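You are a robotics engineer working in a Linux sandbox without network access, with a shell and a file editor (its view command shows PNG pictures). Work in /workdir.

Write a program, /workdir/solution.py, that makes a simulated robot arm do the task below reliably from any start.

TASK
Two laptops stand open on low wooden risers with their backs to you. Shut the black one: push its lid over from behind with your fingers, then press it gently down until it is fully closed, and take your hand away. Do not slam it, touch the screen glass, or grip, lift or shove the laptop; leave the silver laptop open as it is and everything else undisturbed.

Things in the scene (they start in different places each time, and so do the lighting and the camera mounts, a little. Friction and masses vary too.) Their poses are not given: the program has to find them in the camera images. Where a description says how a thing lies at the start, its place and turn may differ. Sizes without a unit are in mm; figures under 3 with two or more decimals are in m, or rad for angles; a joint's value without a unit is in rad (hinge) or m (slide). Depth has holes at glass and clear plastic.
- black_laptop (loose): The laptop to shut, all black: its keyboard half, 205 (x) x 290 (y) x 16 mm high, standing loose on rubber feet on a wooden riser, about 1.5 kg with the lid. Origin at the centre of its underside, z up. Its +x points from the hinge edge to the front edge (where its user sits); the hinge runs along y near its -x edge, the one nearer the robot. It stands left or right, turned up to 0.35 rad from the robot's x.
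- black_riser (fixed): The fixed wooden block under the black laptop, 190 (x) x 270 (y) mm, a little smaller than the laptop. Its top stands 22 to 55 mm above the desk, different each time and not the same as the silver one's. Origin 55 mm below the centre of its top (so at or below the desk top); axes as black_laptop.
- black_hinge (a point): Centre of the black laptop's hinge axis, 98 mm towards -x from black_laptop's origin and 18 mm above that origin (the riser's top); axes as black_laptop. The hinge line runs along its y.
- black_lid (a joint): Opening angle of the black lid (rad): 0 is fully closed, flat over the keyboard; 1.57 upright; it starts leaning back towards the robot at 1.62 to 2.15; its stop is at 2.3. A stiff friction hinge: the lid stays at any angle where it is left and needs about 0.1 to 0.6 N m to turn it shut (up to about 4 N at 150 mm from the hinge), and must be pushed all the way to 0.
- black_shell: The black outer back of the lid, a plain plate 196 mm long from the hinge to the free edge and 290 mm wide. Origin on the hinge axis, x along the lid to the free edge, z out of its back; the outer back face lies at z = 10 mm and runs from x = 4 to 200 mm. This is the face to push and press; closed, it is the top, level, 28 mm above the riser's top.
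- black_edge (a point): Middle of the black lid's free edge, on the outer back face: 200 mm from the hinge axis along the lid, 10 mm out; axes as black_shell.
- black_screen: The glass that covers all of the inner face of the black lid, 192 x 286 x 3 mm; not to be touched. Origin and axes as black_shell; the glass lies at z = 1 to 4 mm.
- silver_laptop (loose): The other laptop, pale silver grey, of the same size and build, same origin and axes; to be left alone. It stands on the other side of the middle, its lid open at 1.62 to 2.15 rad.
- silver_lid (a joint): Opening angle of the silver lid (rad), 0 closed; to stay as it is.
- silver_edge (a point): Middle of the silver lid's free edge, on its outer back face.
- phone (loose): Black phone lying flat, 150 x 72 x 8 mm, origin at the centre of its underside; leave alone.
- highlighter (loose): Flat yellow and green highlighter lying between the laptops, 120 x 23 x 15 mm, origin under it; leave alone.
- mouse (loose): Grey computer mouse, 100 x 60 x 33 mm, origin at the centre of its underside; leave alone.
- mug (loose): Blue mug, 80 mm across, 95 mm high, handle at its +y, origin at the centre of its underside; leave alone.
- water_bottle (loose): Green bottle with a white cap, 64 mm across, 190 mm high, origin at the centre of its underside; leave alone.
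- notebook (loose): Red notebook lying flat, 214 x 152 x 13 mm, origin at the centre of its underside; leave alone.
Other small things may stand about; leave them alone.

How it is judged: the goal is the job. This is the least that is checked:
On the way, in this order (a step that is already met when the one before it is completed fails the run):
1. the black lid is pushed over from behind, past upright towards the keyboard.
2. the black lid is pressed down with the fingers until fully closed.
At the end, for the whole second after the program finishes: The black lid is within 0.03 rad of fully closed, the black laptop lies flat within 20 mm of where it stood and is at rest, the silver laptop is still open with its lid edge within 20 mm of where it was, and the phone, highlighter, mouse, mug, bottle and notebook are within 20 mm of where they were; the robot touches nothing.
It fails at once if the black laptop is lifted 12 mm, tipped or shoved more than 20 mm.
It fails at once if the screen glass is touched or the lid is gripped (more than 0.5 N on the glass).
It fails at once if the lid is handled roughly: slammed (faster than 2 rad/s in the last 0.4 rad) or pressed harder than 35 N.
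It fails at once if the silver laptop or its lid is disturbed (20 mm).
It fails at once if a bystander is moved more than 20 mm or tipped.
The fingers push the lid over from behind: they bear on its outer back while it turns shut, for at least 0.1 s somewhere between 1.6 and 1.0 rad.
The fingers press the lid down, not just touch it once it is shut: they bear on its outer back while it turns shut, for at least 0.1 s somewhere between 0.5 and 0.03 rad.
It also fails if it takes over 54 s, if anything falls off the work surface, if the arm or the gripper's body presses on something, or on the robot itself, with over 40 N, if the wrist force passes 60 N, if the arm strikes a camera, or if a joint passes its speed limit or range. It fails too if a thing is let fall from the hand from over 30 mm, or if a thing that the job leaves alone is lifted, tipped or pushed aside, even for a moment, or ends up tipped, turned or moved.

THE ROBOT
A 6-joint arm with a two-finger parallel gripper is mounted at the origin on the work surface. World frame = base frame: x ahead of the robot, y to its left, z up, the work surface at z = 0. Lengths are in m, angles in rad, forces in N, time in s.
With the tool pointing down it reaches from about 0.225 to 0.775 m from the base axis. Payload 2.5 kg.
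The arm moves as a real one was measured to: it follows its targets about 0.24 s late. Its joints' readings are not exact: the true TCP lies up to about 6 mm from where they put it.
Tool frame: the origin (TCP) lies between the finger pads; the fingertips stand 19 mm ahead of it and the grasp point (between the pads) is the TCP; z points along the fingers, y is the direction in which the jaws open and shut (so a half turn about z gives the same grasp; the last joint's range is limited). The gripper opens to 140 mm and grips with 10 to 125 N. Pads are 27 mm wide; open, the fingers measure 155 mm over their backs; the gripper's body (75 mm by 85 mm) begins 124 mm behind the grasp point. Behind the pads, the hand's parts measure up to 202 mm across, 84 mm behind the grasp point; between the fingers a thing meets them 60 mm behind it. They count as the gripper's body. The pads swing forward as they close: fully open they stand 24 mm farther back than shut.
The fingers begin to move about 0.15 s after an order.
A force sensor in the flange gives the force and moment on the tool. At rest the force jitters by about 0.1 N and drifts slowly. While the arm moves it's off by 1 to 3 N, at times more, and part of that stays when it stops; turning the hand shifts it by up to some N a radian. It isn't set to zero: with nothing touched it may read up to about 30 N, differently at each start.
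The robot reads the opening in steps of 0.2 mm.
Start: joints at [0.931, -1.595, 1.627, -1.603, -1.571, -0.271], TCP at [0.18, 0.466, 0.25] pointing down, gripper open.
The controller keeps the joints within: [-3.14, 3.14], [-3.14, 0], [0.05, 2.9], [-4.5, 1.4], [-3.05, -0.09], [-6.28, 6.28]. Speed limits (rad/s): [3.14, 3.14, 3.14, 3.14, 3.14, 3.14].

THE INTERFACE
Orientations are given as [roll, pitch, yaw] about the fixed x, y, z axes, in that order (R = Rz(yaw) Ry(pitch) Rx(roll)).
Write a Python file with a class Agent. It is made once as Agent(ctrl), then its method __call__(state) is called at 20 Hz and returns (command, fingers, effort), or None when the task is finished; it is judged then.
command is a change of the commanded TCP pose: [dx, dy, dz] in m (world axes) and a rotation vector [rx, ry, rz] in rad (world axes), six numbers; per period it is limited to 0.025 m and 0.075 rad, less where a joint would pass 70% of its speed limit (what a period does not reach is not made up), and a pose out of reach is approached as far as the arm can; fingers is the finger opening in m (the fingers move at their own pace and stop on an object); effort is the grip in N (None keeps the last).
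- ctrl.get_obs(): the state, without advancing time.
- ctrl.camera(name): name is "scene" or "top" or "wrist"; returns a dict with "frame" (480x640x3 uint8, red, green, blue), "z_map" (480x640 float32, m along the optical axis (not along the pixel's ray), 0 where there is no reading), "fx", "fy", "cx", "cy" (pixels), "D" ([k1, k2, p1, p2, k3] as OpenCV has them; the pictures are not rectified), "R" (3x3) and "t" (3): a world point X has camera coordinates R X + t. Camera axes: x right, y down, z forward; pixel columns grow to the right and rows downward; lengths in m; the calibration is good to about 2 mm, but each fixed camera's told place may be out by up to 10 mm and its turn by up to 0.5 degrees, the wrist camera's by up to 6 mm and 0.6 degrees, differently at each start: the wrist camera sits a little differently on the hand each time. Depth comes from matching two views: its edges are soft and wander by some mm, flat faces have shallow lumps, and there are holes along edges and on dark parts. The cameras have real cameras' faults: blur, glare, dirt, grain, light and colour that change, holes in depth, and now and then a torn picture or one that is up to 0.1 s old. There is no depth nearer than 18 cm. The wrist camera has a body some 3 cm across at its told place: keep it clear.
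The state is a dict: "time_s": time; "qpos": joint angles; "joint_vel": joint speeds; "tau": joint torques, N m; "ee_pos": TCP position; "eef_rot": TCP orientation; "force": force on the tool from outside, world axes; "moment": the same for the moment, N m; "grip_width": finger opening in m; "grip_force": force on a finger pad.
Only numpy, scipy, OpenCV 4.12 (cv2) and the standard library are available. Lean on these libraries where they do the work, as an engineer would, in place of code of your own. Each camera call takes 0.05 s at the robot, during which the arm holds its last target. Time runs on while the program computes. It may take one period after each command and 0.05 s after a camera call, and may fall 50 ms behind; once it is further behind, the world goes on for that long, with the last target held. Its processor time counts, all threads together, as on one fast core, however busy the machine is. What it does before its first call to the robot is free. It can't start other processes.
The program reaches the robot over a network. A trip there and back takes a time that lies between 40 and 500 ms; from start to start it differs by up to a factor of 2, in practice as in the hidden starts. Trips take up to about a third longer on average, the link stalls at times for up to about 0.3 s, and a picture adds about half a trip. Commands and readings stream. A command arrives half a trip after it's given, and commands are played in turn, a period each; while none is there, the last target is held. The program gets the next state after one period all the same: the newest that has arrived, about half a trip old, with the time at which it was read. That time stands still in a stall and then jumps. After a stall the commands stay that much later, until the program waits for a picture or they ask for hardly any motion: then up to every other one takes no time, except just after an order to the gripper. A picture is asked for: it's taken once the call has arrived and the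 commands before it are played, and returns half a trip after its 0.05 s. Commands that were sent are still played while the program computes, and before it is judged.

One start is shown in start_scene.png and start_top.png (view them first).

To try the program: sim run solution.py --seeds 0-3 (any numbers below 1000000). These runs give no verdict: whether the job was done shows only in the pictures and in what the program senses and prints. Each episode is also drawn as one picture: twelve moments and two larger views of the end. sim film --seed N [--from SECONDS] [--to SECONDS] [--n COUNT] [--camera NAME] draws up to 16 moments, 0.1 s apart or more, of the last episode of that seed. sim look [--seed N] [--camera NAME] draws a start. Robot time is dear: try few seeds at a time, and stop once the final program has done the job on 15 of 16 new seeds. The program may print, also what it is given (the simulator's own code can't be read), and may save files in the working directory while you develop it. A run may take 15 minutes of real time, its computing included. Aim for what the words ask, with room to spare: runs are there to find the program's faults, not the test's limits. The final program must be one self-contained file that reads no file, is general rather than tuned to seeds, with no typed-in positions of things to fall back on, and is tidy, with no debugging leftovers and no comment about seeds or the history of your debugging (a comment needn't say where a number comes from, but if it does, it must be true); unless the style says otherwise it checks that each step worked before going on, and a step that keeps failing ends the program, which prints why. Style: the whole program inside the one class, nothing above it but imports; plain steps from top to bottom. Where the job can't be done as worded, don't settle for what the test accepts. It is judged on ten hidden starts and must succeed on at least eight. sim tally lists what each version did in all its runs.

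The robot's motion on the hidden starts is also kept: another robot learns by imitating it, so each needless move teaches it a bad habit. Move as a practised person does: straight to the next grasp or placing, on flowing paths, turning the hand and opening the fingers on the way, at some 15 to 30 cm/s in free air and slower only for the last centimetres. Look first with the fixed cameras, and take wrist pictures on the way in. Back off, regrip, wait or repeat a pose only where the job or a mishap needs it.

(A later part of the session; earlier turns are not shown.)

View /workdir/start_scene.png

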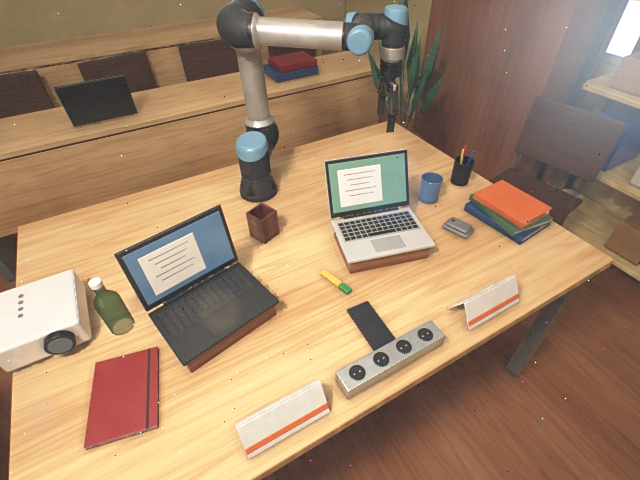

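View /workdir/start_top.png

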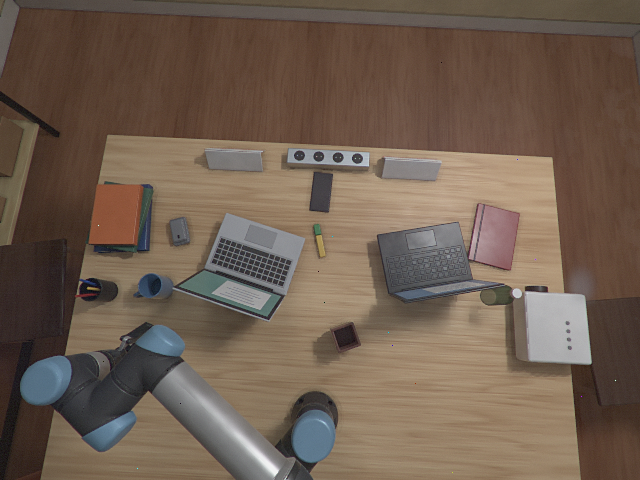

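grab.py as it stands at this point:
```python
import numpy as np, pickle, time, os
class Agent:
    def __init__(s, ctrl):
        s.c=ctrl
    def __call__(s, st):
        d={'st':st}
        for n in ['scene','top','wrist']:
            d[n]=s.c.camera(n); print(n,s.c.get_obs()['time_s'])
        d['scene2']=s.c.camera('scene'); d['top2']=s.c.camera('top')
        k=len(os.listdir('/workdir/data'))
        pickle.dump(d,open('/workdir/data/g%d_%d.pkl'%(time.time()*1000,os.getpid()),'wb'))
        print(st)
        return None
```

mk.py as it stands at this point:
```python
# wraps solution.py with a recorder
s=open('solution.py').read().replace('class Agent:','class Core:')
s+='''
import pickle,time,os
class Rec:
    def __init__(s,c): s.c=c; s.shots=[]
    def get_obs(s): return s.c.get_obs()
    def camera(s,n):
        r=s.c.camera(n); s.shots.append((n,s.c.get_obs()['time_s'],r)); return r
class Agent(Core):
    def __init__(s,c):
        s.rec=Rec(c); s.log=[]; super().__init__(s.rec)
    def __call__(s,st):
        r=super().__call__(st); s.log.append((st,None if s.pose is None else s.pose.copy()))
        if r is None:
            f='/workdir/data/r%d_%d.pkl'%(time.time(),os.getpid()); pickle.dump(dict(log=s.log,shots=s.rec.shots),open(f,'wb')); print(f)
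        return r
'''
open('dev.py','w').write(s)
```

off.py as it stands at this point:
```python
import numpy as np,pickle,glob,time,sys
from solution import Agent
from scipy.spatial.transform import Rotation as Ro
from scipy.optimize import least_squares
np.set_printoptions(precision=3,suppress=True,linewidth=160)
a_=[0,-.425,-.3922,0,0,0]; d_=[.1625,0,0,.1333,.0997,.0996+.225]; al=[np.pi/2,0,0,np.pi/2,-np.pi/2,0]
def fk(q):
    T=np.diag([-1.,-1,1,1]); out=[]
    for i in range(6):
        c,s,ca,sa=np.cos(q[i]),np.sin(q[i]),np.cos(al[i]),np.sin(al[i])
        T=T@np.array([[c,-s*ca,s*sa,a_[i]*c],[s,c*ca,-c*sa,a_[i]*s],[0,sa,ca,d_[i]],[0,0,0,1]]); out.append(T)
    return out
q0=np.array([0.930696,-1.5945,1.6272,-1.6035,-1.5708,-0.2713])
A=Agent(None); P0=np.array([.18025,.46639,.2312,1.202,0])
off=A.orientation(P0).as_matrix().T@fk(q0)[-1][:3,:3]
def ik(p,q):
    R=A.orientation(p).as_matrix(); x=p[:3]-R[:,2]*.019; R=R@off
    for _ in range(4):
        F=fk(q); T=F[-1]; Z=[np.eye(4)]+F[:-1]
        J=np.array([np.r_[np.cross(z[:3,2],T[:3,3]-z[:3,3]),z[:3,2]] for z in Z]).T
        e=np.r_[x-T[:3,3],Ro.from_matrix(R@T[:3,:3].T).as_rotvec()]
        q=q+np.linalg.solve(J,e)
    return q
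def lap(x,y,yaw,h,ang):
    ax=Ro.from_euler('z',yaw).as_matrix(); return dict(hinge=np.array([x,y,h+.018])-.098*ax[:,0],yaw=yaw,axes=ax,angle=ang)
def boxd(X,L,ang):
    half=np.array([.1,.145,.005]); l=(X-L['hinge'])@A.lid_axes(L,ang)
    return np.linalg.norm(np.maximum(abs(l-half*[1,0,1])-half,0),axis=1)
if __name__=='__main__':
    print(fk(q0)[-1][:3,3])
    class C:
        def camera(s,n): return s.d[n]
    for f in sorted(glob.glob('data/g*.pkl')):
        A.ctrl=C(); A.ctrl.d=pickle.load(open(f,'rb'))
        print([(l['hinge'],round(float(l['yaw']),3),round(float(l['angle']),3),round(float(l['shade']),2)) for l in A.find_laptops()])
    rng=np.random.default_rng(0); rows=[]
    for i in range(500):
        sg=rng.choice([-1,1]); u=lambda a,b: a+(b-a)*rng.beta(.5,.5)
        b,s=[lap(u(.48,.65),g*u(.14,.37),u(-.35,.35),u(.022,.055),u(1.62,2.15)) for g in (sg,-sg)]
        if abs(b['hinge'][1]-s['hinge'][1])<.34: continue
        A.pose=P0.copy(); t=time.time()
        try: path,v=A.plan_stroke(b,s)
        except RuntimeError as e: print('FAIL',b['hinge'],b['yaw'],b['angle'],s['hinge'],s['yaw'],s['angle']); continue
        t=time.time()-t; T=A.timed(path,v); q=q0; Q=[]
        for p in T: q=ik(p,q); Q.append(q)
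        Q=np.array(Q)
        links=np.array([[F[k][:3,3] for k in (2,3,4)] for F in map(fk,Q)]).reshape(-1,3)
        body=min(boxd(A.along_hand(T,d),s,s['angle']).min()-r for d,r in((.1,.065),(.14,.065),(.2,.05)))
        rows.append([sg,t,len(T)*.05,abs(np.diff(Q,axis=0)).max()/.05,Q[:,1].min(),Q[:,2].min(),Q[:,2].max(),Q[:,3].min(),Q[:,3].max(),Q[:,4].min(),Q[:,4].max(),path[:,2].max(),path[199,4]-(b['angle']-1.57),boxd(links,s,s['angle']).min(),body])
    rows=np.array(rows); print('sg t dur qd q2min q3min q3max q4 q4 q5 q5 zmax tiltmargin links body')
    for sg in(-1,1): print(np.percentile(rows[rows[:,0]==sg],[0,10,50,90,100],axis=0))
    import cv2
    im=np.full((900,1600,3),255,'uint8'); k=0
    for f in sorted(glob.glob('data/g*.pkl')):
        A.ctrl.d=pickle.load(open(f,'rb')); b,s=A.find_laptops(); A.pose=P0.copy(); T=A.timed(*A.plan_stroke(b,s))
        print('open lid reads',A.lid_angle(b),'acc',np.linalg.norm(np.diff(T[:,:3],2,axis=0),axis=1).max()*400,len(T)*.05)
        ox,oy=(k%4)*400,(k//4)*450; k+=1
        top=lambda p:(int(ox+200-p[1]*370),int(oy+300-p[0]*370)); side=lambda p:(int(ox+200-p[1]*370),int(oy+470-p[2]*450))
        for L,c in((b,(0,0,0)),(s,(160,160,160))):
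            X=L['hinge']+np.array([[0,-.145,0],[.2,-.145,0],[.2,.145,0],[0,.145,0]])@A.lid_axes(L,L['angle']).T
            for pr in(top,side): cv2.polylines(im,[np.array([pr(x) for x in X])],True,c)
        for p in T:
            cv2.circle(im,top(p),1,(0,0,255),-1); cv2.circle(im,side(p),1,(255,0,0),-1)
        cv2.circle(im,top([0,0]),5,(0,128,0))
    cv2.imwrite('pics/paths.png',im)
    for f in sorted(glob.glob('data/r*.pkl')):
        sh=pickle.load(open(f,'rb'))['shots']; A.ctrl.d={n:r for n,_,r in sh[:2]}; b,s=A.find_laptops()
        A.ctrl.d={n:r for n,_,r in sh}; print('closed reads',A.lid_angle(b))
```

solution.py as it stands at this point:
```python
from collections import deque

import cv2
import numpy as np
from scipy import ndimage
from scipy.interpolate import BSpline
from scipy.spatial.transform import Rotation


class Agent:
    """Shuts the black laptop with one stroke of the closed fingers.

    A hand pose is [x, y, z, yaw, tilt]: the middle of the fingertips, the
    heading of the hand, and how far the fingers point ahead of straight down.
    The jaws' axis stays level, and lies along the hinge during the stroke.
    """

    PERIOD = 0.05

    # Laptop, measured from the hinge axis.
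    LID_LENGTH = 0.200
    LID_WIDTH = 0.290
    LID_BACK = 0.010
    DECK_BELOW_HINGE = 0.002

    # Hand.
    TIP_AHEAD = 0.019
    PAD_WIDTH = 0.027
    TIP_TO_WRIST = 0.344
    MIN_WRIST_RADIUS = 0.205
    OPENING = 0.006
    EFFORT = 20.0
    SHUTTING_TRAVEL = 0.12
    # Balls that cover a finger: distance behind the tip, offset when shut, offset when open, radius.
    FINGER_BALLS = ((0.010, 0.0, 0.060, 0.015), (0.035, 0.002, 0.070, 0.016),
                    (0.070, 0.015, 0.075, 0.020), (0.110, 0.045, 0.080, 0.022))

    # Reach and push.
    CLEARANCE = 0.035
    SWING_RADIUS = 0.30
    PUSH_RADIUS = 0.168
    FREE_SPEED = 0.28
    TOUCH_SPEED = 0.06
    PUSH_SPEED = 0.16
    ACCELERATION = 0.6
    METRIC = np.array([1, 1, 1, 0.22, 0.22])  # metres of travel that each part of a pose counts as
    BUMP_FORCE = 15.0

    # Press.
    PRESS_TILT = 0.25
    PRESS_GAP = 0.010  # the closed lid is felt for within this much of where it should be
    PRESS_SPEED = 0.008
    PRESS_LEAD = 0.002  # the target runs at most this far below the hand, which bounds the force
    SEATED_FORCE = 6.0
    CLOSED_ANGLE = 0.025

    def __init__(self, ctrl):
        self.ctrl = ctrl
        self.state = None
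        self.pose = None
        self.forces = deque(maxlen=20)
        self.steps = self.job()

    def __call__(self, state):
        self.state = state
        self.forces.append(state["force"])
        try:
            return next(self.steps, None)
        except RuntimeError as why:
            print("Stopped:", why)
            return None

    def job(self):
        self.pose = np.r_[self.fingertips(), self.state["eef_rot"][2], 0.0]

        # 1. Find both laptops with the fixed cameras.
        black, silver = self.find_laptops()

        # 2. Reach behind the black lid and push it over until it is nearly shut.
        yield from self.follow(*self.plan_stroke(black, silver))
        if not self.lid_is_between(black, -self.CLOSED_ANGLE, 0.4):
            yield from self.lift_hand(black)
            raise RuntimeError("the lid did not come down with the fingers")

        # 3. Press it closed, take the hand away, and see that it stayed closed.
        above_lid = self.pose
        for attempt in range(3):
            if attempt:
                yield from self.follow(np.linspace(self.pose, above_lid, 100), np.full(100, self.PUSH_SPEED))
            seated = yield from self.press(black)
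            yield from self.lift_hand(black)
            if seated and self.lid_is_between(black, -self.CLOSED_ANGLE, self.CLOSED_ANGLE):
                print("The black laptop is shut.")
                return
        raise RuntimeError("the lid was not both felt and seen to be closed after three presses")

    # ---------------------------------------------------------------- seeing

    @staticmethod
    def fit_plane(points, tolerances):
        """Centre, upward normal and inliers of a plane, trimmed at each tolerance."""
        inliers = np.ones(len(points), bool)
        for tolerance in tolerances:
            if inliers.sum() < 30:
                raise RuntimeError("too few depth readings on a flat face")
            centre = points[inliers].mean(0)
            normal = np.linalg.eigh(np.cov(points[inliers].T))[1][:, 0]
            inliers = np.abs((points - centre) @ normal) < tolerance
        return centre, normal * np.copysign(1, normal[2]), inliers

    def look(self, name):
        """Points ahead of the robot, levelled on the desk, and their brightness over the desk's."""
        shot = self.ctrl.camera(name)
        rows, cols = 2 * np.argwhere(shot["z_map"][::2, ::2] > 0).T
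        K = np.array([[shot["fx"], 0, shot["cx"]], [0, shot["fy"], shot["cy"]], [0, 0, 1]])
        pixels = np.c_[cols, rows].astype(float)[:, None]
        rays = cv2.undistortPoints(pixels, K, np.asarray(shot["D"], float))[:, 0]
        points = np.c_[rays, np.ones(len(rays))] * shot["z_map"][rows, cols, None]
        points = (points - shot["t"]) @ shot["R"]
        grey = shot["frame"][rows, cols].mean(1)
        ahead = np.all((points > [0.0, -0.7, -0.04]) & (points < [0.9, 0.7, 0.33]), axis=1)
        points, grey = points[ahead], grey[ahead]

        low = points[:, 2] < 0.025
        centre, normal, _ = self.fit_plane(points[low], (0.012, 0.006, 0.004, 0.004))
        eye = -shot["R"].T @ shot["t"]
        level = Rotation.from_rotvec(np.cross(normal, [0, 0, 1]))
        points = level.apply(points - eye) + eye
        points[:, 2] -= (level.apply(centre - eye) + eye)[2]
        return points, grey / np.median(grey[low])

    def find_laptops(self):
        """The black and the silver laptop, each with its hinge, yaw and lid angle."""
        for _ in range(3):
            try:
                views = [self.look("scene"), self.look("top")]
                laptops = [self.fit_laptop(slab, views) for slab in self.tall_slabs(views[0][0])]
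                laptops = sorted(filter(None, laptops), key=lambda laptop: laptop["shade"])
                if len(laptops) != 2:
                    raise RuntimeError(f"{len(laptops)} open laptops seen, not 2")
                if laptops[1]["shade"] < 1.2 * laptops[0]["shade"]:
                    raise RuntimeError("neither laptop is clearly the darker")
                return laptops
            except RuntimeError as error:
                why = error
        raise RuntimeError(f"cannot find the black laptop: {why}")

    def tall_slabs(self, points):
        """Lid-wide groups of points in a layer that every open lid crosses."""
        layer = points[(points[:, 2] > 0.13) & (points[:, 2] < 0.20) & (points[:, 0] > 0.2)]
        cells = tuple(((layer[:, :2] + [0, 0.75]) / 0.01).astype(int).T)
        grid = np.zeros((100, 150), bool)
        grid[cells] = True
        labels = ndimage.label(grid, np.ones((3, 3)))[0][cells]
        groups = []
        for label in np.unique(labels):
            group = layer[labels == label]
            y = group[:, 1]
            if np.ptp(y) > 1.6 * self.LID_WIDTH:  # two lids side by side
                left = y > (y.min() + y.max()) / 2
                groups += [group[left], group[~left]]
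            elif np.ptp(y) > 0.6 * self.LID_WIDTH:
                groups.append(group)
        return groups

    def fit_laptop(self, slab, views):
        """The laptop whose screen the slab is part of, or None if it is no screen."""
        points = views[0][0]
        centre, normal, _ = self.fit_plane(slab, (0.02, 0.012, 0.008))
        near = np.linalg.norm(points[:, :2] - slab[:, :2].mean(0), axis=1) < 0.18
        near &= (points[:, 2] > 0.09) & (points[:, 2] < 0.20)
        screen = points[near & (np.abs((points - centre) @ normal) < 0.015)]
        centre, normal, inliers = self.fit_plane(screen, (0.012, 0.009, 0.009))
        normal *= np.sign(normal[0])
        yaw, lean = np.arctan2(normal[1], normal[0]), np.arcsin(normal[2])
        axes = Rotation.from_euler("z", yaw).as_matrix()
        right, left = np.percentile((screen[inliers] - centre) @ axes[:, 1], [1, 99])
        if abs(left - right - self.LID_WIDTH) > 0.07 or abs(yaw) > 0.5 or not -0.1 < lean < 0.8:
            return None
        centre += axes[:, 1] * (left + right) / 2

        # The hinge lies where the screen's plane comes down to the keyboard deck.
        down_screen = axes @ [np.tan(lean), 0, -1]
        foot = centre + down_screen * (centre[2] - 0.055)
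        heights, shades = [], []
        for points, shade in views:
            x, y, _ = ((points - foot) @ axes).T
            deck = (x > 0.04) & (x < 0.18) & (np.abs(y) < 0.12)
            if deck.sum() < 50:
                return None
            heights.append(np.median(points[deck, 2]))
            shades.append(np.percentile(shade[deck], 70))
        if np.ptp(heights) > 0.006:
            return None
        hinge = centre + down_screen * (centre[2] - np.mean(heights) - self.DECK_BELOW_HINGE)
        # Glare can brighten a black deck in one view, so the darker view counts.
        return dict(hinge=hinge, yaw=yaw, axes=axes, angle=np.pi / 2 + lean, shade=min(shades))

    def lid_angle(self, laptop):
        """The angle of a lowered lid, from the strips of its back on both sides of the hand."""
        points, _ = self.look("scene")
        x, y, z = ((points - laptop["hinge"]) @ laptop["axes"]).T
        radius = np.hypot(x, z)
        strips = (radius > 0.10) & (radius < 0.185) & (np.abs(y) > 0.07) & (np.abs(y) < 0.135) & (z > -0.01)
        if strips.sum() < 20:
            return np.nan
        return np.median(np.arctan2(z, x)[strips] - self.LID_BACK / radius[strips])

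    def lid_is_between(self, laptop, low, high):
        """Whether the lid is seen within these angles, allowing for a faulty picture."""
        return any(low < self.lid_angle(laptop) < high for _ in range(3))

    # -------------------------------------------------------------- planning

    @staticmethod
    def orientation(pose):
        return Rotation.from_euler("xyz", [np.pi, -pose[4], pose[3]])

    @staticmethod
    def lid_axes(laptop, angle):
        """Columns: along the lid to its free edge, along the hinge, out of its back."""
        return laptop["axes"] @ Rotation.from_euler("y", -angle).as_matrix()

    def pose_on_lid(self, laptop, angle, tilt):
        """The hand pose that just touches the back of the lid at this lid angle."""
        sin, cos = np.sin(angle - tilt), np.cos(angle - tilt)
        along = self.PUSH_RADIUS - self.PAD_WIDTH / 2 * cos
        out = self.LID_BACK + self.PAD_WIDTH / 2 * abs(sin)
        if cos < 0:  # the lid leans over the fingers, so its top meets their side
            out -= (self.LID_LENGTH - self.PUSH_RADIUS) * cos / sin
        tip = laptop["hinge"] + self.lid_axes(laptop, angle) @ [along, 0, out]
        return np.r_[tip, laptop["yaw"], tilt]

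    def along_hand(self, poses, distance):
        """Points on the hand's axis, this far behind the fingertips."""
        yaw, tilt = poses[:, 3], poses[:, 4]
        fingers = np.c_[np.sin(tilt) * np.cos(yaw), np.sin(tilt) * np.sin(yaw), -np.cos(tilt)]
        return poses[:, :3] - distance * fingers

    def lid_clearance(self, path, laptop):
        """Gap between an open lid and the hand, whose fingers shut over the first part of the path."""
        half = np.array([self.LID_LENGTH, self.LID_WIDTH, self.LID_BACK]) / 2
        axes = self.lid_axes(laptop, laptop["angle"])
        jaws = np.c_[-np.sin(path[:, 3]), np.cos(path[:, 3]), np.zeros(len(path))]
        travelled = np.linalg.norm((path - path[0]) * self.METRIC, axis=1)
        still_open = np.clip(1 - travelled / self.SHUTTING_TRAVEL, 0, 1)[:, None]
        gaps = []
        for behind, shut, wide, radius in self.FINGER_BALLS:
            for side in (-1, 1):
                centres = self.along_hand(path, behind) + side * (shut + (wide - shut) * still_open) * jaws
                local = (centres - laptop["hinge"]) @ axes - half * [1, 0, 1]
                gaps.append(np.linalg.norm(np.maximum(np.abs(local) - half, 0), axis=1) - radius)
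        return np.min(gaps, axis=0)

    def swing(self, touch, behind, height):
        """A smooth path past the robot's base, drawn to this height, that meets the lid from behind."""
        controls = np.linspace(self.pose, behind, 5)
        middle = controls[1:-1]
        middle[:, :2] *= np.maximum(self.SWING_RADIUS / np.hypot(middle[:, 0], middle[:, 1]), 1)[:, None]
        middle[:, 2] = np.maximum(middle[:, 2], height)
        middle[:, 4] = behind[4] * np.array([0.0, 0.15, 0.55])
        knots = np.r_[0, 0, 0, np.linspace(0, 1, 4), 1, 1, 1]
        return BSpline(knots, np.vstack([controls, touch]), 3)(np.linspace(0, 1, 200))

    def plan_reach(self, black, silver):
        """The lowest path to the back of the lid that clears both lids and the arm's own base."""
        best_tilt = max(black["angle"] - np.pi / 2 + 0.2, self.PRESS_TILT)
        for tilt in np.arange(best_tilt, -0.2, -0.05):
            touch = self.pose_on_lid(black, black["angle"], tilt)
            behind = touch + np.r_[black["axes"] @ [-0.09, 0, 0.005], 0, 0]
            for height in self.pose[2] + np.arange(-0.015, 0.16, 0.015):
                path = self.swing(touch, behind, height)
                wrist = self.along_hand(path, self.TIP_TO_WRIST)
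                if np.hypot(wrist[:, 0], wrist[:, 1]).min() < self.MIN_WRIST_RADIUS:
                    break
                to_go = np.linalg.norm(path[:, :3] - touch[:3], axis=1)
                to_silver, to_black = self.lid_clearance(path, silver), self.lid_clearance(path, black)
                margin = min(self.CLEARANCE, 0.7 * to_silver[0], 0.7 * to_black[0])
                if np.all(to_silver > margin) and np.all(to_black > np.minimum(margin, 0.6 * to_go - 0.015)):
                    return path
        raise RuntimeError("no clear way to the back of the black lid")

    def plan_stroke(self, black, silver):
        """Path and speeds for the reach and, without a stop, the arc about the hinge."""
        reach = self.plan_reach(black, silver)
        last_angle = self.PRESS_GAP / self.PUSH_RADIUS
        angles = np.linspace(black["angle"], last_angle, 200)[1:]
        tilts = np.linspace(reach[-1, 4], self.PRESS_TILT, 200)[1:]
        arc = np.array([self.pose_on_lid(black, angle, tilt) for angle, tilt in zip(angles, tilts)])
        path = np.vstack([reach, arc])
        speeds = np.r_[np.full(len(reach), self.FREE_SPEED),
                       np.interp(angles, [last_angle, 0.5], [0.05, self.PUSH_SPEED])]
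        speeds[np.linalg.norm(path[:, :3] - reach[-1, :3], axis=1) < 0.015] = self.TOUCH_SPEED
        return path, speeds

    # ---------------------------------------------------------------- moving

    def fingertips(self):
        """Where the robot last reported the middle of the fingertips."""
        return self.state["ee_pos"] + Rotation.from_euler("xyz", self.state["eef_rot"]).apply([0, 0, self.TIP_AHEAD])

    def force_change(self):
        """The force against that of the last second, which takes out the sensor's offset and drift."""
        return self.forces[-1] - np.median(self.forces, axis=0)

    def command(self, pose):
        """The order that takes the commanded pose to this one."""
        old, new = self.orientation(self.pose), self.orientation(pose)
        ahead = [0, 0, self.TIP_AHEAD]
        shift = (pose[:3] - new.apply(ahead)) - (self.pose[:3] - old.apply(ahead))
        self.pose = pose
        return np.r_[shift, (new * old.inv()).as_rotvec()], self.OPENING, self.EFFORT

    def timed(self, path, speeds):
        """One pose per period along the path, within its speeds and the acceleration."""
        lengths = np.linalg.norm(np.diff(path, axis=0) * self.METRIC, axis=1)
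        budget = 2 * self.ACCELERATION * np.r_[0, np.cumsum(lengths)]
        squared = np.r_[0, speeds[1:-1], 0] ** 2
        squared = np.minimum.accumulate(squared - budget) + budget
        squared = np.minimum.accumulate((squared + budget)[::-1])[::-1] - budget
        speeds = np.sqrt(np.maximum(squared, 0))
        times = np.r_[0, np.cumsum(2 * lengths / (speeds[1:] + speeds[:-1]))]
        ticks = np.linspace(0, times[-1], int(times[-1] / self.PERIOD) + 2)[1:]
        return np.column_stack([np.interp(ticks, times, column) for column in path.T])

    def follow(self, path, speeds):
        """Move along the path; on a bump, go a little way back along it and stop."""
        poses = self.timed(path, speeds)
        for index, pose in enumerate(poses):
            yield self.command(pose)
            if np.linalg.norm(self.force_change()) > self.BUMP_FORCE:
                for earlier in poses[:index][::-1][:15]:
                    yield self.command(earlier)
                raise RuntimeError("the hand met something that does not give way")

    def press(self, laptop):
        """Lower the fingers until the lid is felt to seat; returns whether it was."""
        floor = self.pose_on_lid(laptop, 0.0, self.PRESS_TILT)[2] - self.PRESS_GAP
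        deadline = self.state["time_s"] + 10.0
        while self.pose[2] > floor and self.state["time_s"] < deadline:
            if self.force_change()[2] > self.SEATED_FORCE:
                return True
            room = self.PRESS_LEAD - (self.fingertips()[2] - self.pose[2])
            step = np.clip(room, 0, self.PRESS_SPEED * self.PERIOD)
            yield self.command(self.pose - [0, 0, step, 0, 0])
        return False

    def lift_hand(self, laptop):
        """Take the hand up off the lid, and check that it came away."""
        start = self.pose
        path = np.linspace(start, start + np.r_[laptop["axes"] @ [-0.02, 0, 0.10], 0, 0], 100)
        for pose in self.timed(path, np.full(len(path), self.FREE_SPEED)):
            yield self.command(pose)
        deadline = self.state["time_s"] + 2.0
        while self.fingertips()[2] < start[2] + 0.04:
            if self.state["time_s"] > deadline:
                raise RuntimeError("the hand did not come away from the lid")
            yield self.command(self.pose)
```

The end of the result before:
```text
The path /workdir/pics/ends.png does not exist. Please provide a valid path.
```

```bash
cd /workdir; ls data/g* > before.txt; sim run grab.py --seeds 111,113 | grep seed; cat > dbg.py <<'E'
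import pickle,glob,numpy as np,cv2
from solution import Agent
np.set_printoptions(precision=3,suppress=True)
class C:
    def camera(s,n): return s.d[n]
A=Agent(C()); ims=[]
for f in sorted(set(glob.glob('data/g*'))-set(open('before.txt').read().split())):
    d=A.ctrl.d=pickle.load(open(f,'rb')); V=[A.look('scene'),A.look('top')]
    for s in A.tall_slabs(V[0][0]): print(f,len(s),s.min(0),s.max(0),A.fit_laptop(s,V))
    z=d['scene']['z_map']; zi=cv2.applyColorMap(np.clip((z-.6)*200,0,255).astype('uint8'),cv2.COLORMAP_TURBO); zi[z==0]=255
    ims.append(np.hstack([d['scene']['frame'][...,::-1],zi,d['top']['frame'][...,::-1]]))
cv2.imwrite('pics/dbg.png',np.vstack(ims))
E
python3 dbg.py
```

View /workdir/pics/dbg.png

```text
seed 111: ran (2.02 s)
seed 113: ran (2.09 s)
data/g1799214381078_23655.pkl 585 [ 0.285 -0.411  0.13 ] [ 0.491 -0.167  0.2  ] None
data/g1799214381078_23655.pkl 412 [0.354 0.062 0.13 ] [0.427 0.354 0.2  ] {'hinge': array([0.438, 0.206, 0.057]), 'yaw': np.float64(0.11561334966914918), 'axes': array([[ 0.993, -0.115,  0.   ],
       [ 0.115,  0.993,  0.   ],
       [ 0.   ,  0.   ,  1.   ]]), 'angle': np.float64(1.9428064438573478), 'shade': np.float64(0.28125)}
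data/g1799214381456_23657.pkl 418 [0.322 0.134 0.13 ] [0.486 0.393 0.2  ] None
data/g1799214381456_23657.pkl 626 [ 0.382 -0.402  0.13 ] [ 0.453 -0.109  0.2  ] {'hinge': array([ 0.461, -0.265,  0.047]), 'yaw': np.float64(-0.13123572205107975), 'axes': array([[ 0.991,  0.131,  0.   ],
       [-0.131,  0.991, -0.   ],
       [-0.   ,  0.   ,  1.   ]]), 'angle': np.float64(1.906928527754887), 'shade': np.float64(0.49890590809628005)}
```

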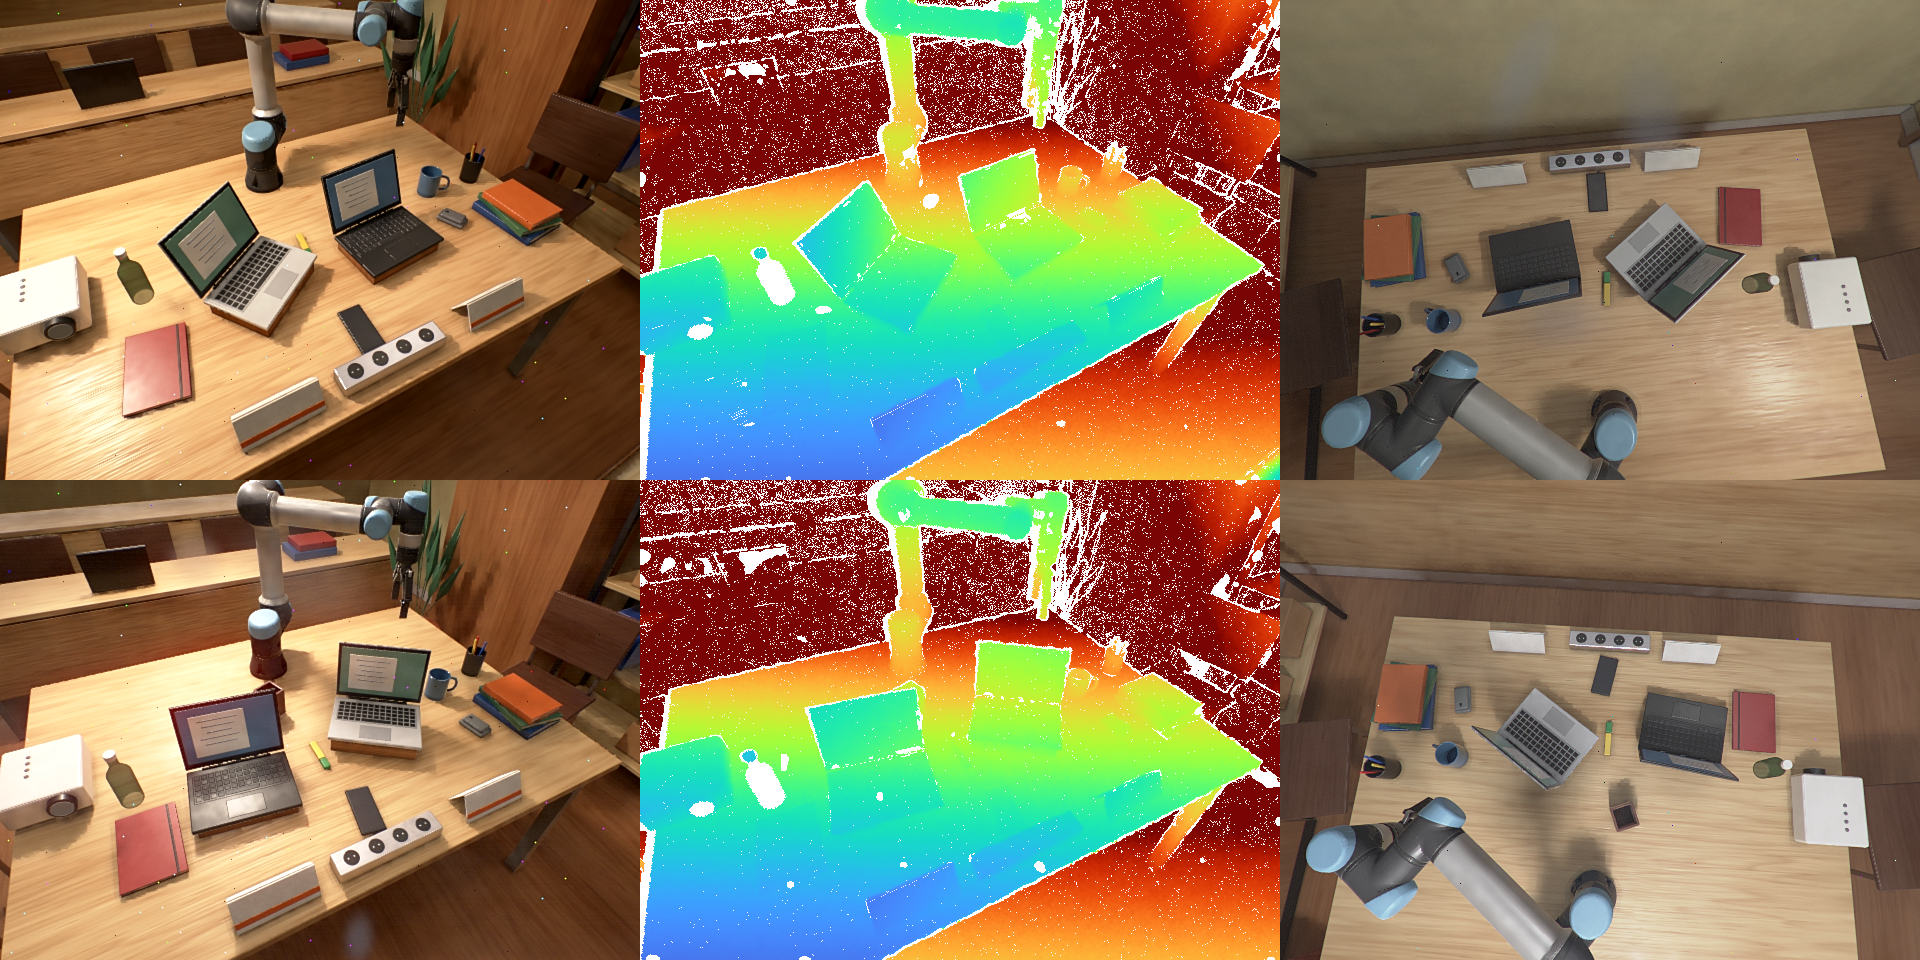

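```bash
cd /workdir; for s in $(seq 200 235); do sim look --seed $s --camera top; done > looks.txt; head -3 looks.txt; python3 - <<'E'
import cv2,re,numpy as np
fs=re.findall(r'/\S+\.png',open('looks.txt').read()); print(len(set(fs)),cv2.imread(fs[0]).shape)
ims=[cv2.resize(cv2.imread(f)[110:400,70:590],(330,184),interpolation=cv2.INTER_AREA) for f in fs]
cv2.imwrite('pics/lay.png',np.vstack([np.hstack(ims[i:i+6]) for i in range(0,36,6)]))
E
```

View /workdir/pics/lay.png

```text
picture: /workdir/pics/look_1.png
picture: /workdir/pics/look_2.png
picture: /workdir/pics/look_3.png
36 (480, 640, 3)
```

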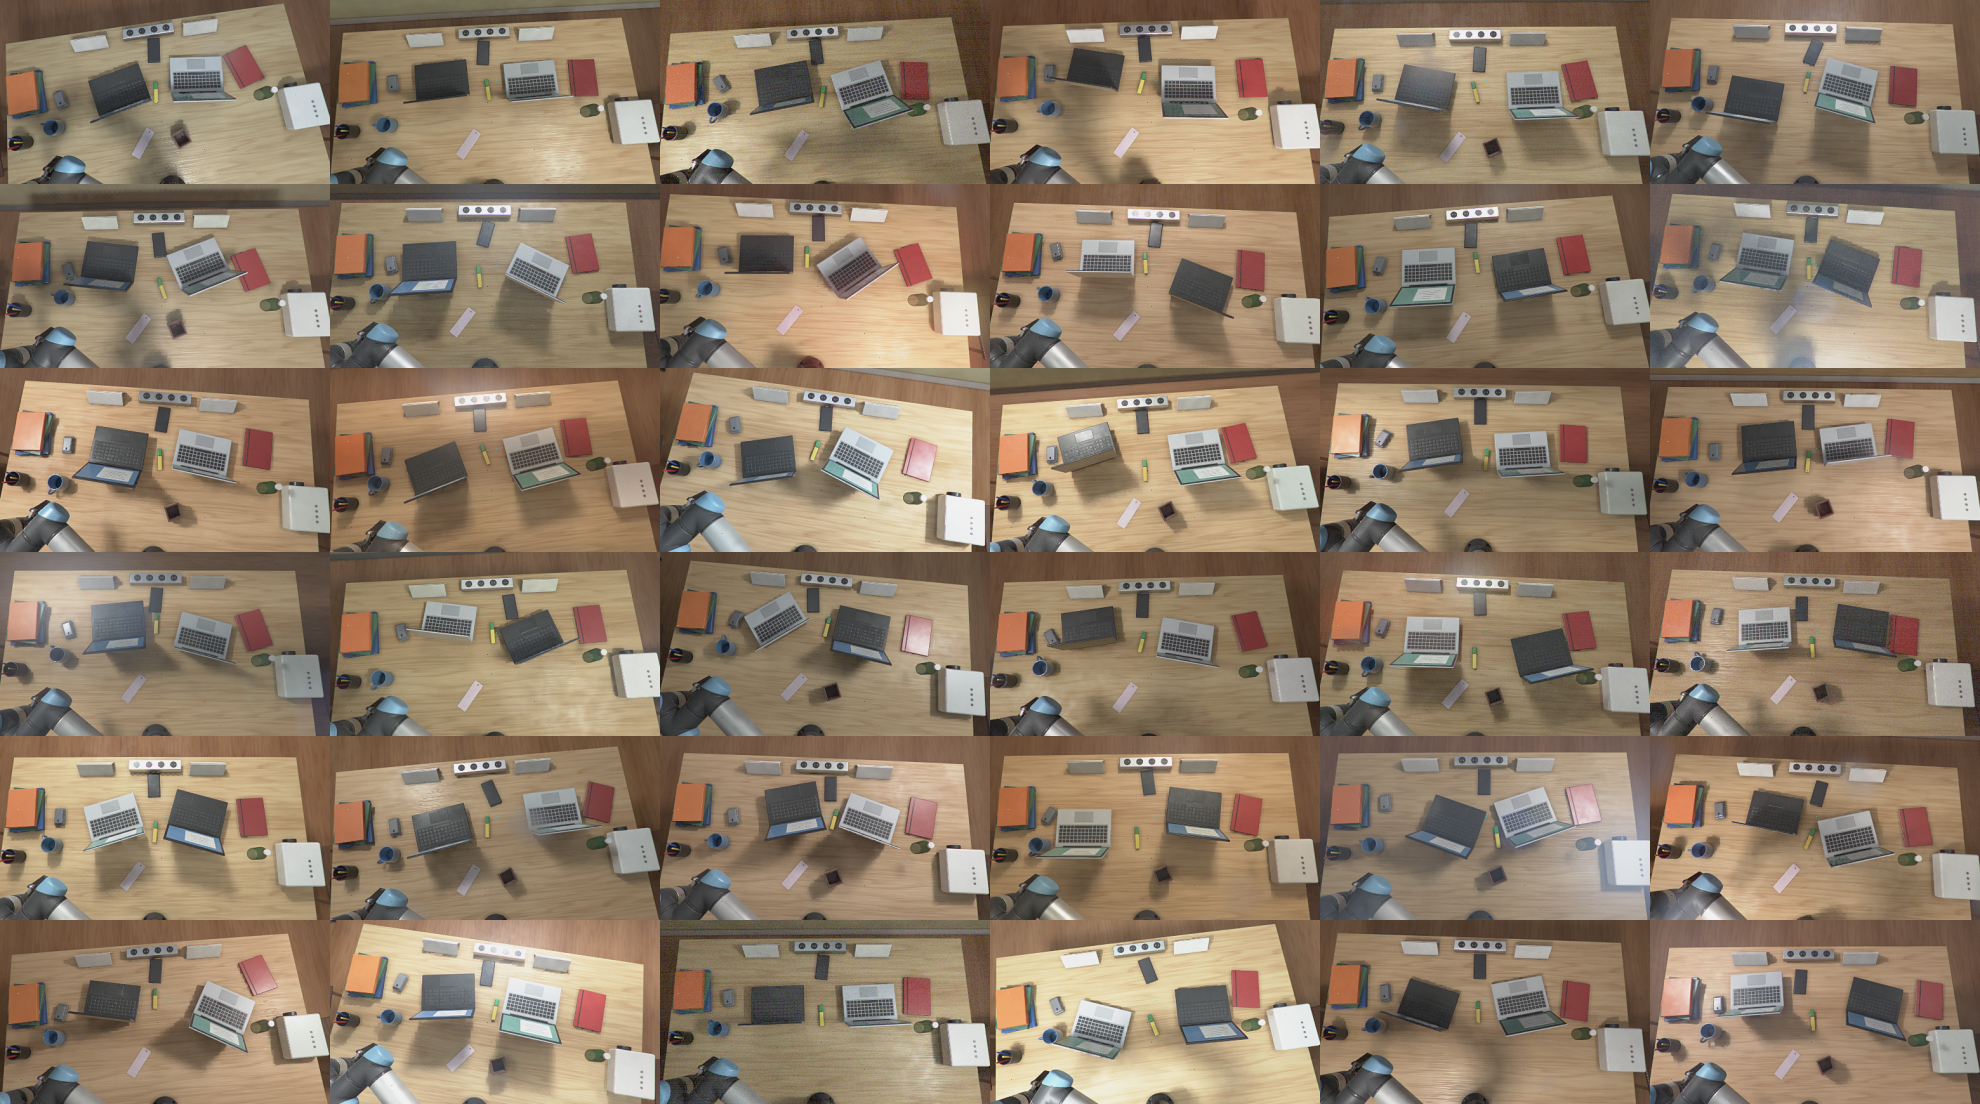

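```bash
cd /workdir; python3 - <<'E'
s=open('solution.py').read()
s=s.replace(' or abs(yaw) > 0.5 or',' or').replace('(points[:, 0] > 0.2)]','(points[:, 0] > 0.15)]').replace('np.ptp(y) > 0.6 *','np.ptp(y) > 0.5 *')
open('solution.py','w').write(s)
E
python3 dbg.py | grep -o -e "'yaw.*" -e None; python3 mk.py; mv data/r*.pkl old; sim run dev.py --seeds 111,208,213,215,222,230 | grep -v -e printed; python3 an.py
sed -i 's/b,s=\[lap(u(.48,.65),g\*u(.14,.37),u(-.35,.35)/b,s=[lap(u(.47,.66),g*u(.14,.37),u(-.35,.35)*(1 if g==sg else 2)/' off.py;  OMP_NUM_THREADS=1 python3 off.py | grep -v -e reads -e '^\[(ar'
```

```text
'yaw': np.float64(0.6423650214657113), 'axes': array([[ 0.801, -0.599,  0.   ],
'yaw': np.float64(0.11561334966914918), 'axes': array([[ 0.993, -0.115,  0.   ],
'yaw': np.float64(-0.5956969952959463), 'axes': array([[ 0.828,  0.561,  0.   ],
'yaw': np.float64(-0.13123572205107975), 'axes': array([[ 0.991,  0.131,  0.   ],
seed 111: ran (9.14 s)
  peaks (forces smoothed over 0.04 s; joint_speed as a share of its limit): {'wrist_N': 15.8, 'joint_speed': 0.25}
    The black laptop is shut.
    /workdir/data/r1799214481_26032.pkl
seed 208: ran (9.28 s)
  peaks (forces smoothed over 0.04 s; joint_speed as a share of its limit): {'wrist_N': 14.48, 'joint_speed': 0.16}
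    The black laptop is shut.
    /workdir/data/r1799214482_26034.pkl
seed 213: ran (8.91 s)
  peaks (forces smoothed over 0.04 s; joint_speed as a share of its limit): {'wrist_N': 15.9, 'joint_speed': 0.21}
    The black laptop is shut.
    /workdir/data/r1799214483_26036.pkl
seed 215: ran (8.76 s)
  peaks (forces smoothed over 0.04 s; joint_speed as a share of its limit): {'wrist_N': 13.38, 'joint_speed': 0.16}
    The black laptop is shut.
    /workdir/data/r1799214482_26035.pkl
seed 222: ran (10.57 s)
  peaks (forces smoothed over 0.04 s; joint_speed as a share of its limit): {'wrist_N': 13.75, 'joint_speed': 0.4}
    The black laptop is shut.
    /workdir/data/r1799214491_26921.pkl
seed 230: ran (9.28 s)
  peaks (forces smoothed over 0.04 s; joint_speed as a share of its limit): {'wrist_N': 14.68, 'joint_speed': 0.21}
    The black laptop is shut.
    /workdir/data/r1799214490_26924.pkl
seed 111 drawn, picture: /workdir/pics/film_41_111.png
seed 208 drawn, picture: /workdir/pics/film_41_208.png
seed 213 drawn, picture: /workdir/pics/film_41_213.png
seed 215 drawn, picture: /workdir/pics/film_41_215.png
seed 222 drawn, picture: /workdir/pics/film_41_222.png
seed 230 drawn, picture: /workdir/pics/film_41_230.png
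6 run
26032.pkl y 0.21 ang 1.94 shade 0.28/1.08 tilt 0.57 reads [0.12, 0.002] seat mm 2.6 stroke dF 5.2 press 12.8 t 5.2 7.0 7.7 shift [-1.1  0.7 -0.8] yawerr 0.000 stall 0.12
26034.pkl y 0.25 ang 1.72 shade 0.34/0.76 tilt 0.35 reads [0.111, -0.002] seat mm 2.8 stroke dF 6.4 press 11.3 t 5.1 7.1 7.7 shift [-1.  -0.5  1.6] yawerr -0.000 stall 0.06
26035.pkl y 0.30 ang 1.63 shade 0.49/1.16 tilt 0.26 reads [0.105, -0.004] seat mm 3.5 stroke dF 4.6 press 10.3 t 4.8 6.6 7.2 shift [ 0.2 -1.6 -0.6] yawerr 0.000 stall 0.05
26036.pkl y 0.24 ang 1.72 shade 0.39/1.24 tilt 0.35 reads [0.12, -0.001] seat mm 2.5 stroke dF 5.2 press 13.4 t 4.8 6.7 7.4 shift [-0.8  3.3  2. ] yawerr 0.000 stall 0.06
26924.pkl y 0.26 ang 1.65 shade 0.36/1.27 tilt 0.28 reads [0.121, -0.005] seat mm 2.8 stroke dF 5.7 press 12.4 t 5.1 7.0 7.7 shift [-1.  -0.2 -0.7] yawerr -0.000 stall 0.06
26921.pkl y -0.35 ang 1.75 shade 0.37/1.47 tilt 0.38 reads [0.123, -0.002] seat mm 2.3 stroke dF 5.0 press 11.7 t 6.6 8.4 9.1 shift [-0.9 -0.9 -0.6] yawerr 0.000 stall 0.05
[0.181 0.466 0.25 ]
FAIL [0.373 0.352 0.066] 0.14093385655745577 2.132598965182549 [ 0.568 -0.085  0.072] -0.5929314235038105 2.1496060007454565
sg t dur qd q2min q3min q3max q4 q4 q5 q5 zmax tiltmargin links body
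[[-1.     0.004  5.3    0.75  -2.447  1.275  1.77  -2.511 -1.581 -1.582 -1.518  0.231 -0.601  0.194  0.017]
 [-1.     0.004  5.6    0.997 -2.426  1.432  1.983 -2.326 -1.516 -1.571 -1.408  0.231 -0.151  0.252  0.055]
 [-1.     0.004  6.1    1.281 -2.322  1.629  2.134 -2.224 -1.399 -1.571 -1.22   0.235  0.199  0.343  0.098]
 [-1.     0.009  6.6    1.587 -2.177  1.631  2.289 -2.106 -1.141 -1.571 -0.879  0.306  0.199  0.392  0.173]
 [-1.     0.014  7.     1.704 -2.054  1.632  2.431 -2.03  -0.951 -1.571 -0.797  0.366  0.2    0.446  0.268]]
[[ 1.     0.004  4.     0.469 -2.445  1.223  1.625 -2.843 -1.604 -2.334 -1.571  0.231 -0.501  0.143  0.103]
 [ 1.     0.004  4.35   0.615 -2.398  1.345  1.813 -2.631 -1.603 -2.176 -1.57   0.231  0.099  0.204  0.194]
 [ 1.     0.004  4.7    0.969 -1.945  1.627  2.105 -2.306 -1.603 -1.767 -1.569  0.231  0.199  0.3    0.324]
 [ 1.     0.004  5.1    1.298 -1.648  1.629  2.387 -2.191 -1.601 -1.571 -1.488  0.236  0.199  0.464  0.503]
 [ 1.     0.008  5.4    1.548 -1.593  1.63   2.533 -2.049 -1.356 -1.571 -1.212  0.261  0.2    0.656  0.682]]
```

```bash
cd /workdir; for r in 300-307 308-315; do sim run solution.py --seeds $r | grep -v -e drawn -e printed | sed 's/peaks.*limit)://' | paste - - - ; done; sim tally | tail -3; python3 - <<'E'
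import cv2,glob,numpy as np
ims=[]
for s in range(300,316):
    im=cv2.imread(glob.glob(f'pics/film_*_{s}.png')[0])
    a=np.hstack([im[0:225,0:300],im[450:675,900:1200]]); ims.append(a)
cv2.imwrite('pics/ends.png',np.vstack([np.hstack((ims+[ims[0]*0]*2)[i:i+3]) for i in range(0,18,3)]))
E
```

View /workdir/pics/ends.png

```text
seed 300: ran (10.43 s)	   {'wrist_N': 14.51, 'joint_speed': 0.31}	    The black laptop is shut.
seed 301: ran (10.69 s)	   {'wrist_N': 14.43, 'joint_speed': 0.39}	    The black laptop is shut.
seed 302: ran (11.0 s)	   {'wrist_N': 13.56, 'joint_speed': 0.48}	    The black laptop is shut.
seed 303: ran (10.65 s)	   {'wrist_N': 14.41, 'joint_speed': 0.4}	    The black laptop is shut.
seed 304: ran (11.12 s)	   {'wrist_N': 13.62, 'joint_speed': 0.36}	    The black laptop is shut.
seed 305: ran (8.82 s)	   {'wrist_N': 15.18, 'joint_speed': 0.22}	    The black laptop is shut.
seed 306: ran (10.8 s)	   {'wrist_N': 14.61, 'joint_speed': 0.37}	    The black laptop is shut.
seed 307: ran (8.87 s)	   {'wrist_N': 15.03, 'joint_speed': 0.27}	    The black laptop is shut.
8 run		
seed 308: ran (10.57 s)	   {'wrist_N': 13.32, 'joint_speed': 0.4}	    The black laptop is shut.
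seed 309: ran (10.16 s)	   {'wrist_N': 13.66, 'joint_speed': 0.31}	    The black laptop is shut.
seed 310: ran (8.81 s)	   {'wrist_N': 13.92, 'joint_speed': 0.15}	    The black laptop is shut.
seed 311: ran (9.93 s)	   {'wrist_N': 13.48, 'joint_speed': 0.36}	    The black laptop is shut.
seed 312: ran (9.25 s)	   {'wrist_N': 14.62, 'joint_speed': 0.32}	    The black laptop is shut.
seed 313: ran (9.12 s)	   {'wrist_N': 14.58, 'joint_speed': 0.21}	    The black laptop is shut.
seed 314: ran (11.41 s)	   {'wrist_N': 14.26, 'joint_speed': 0.48}	    The black laptop is shut.
seed 315: ran (10.78 s)	   {'wrist_N': 15.85, 'joint_speed': 0.44}	    The black laptop is shut.
8 run		
version 5, solution.py: 16 runs, on seeds 100-115; peak wrist force 17 N, highest fall 0 mm, largest shift of a thing to be left alone 0 mm
version 6, dev.py: 6 runs, on seeds 111,208,213,215,222,230; peak wrist force 16 N, highest fall 0 mm, largest shift of a thing to be left alone 0 mm
version 7, solution.py as it stands: 16 runs, on seeds 300-315; peak wrist force 16 N, highest fall 0 mm, largest shift of a thing to be left alone 0 mm
```

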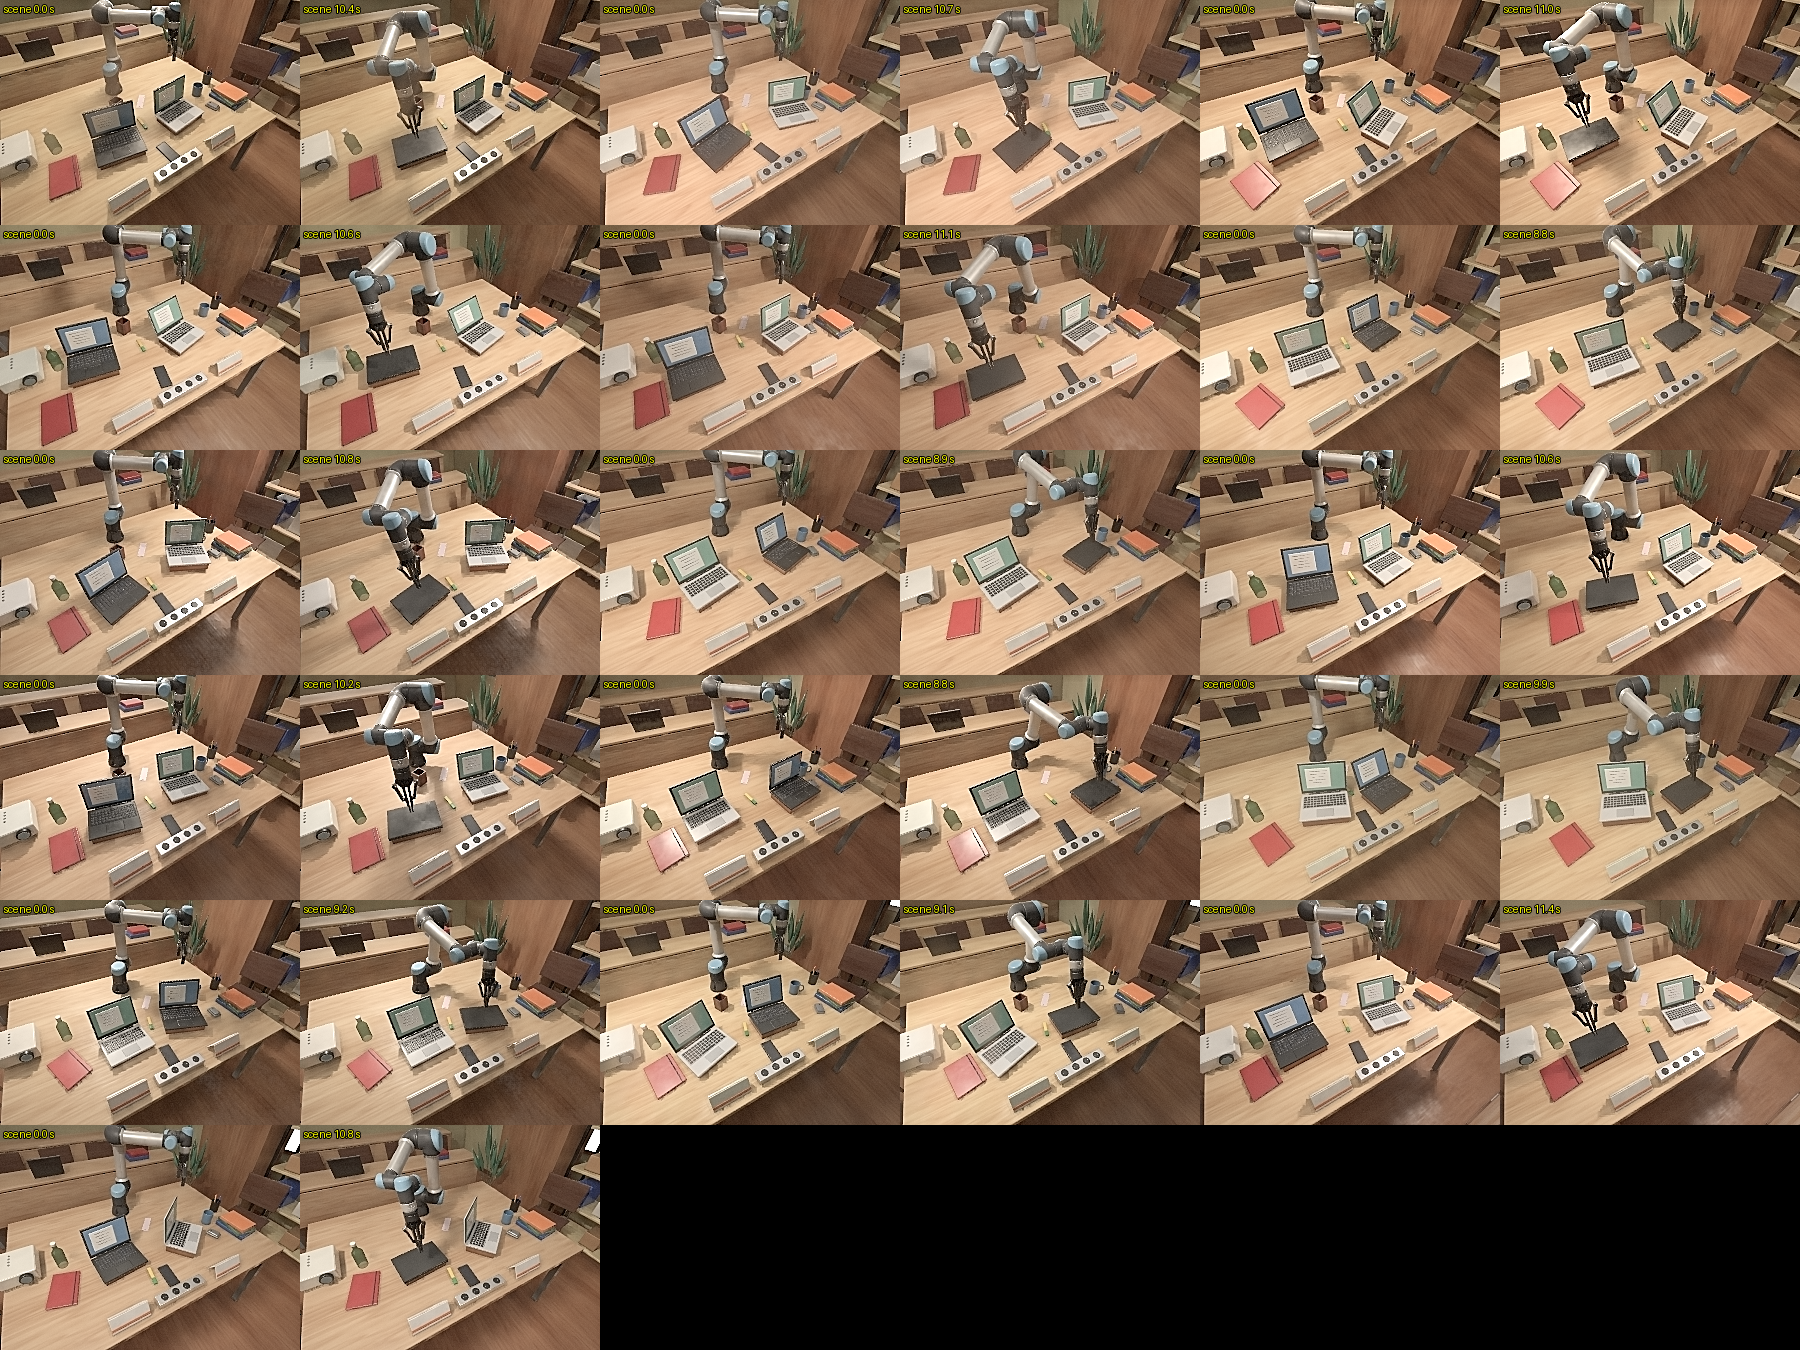

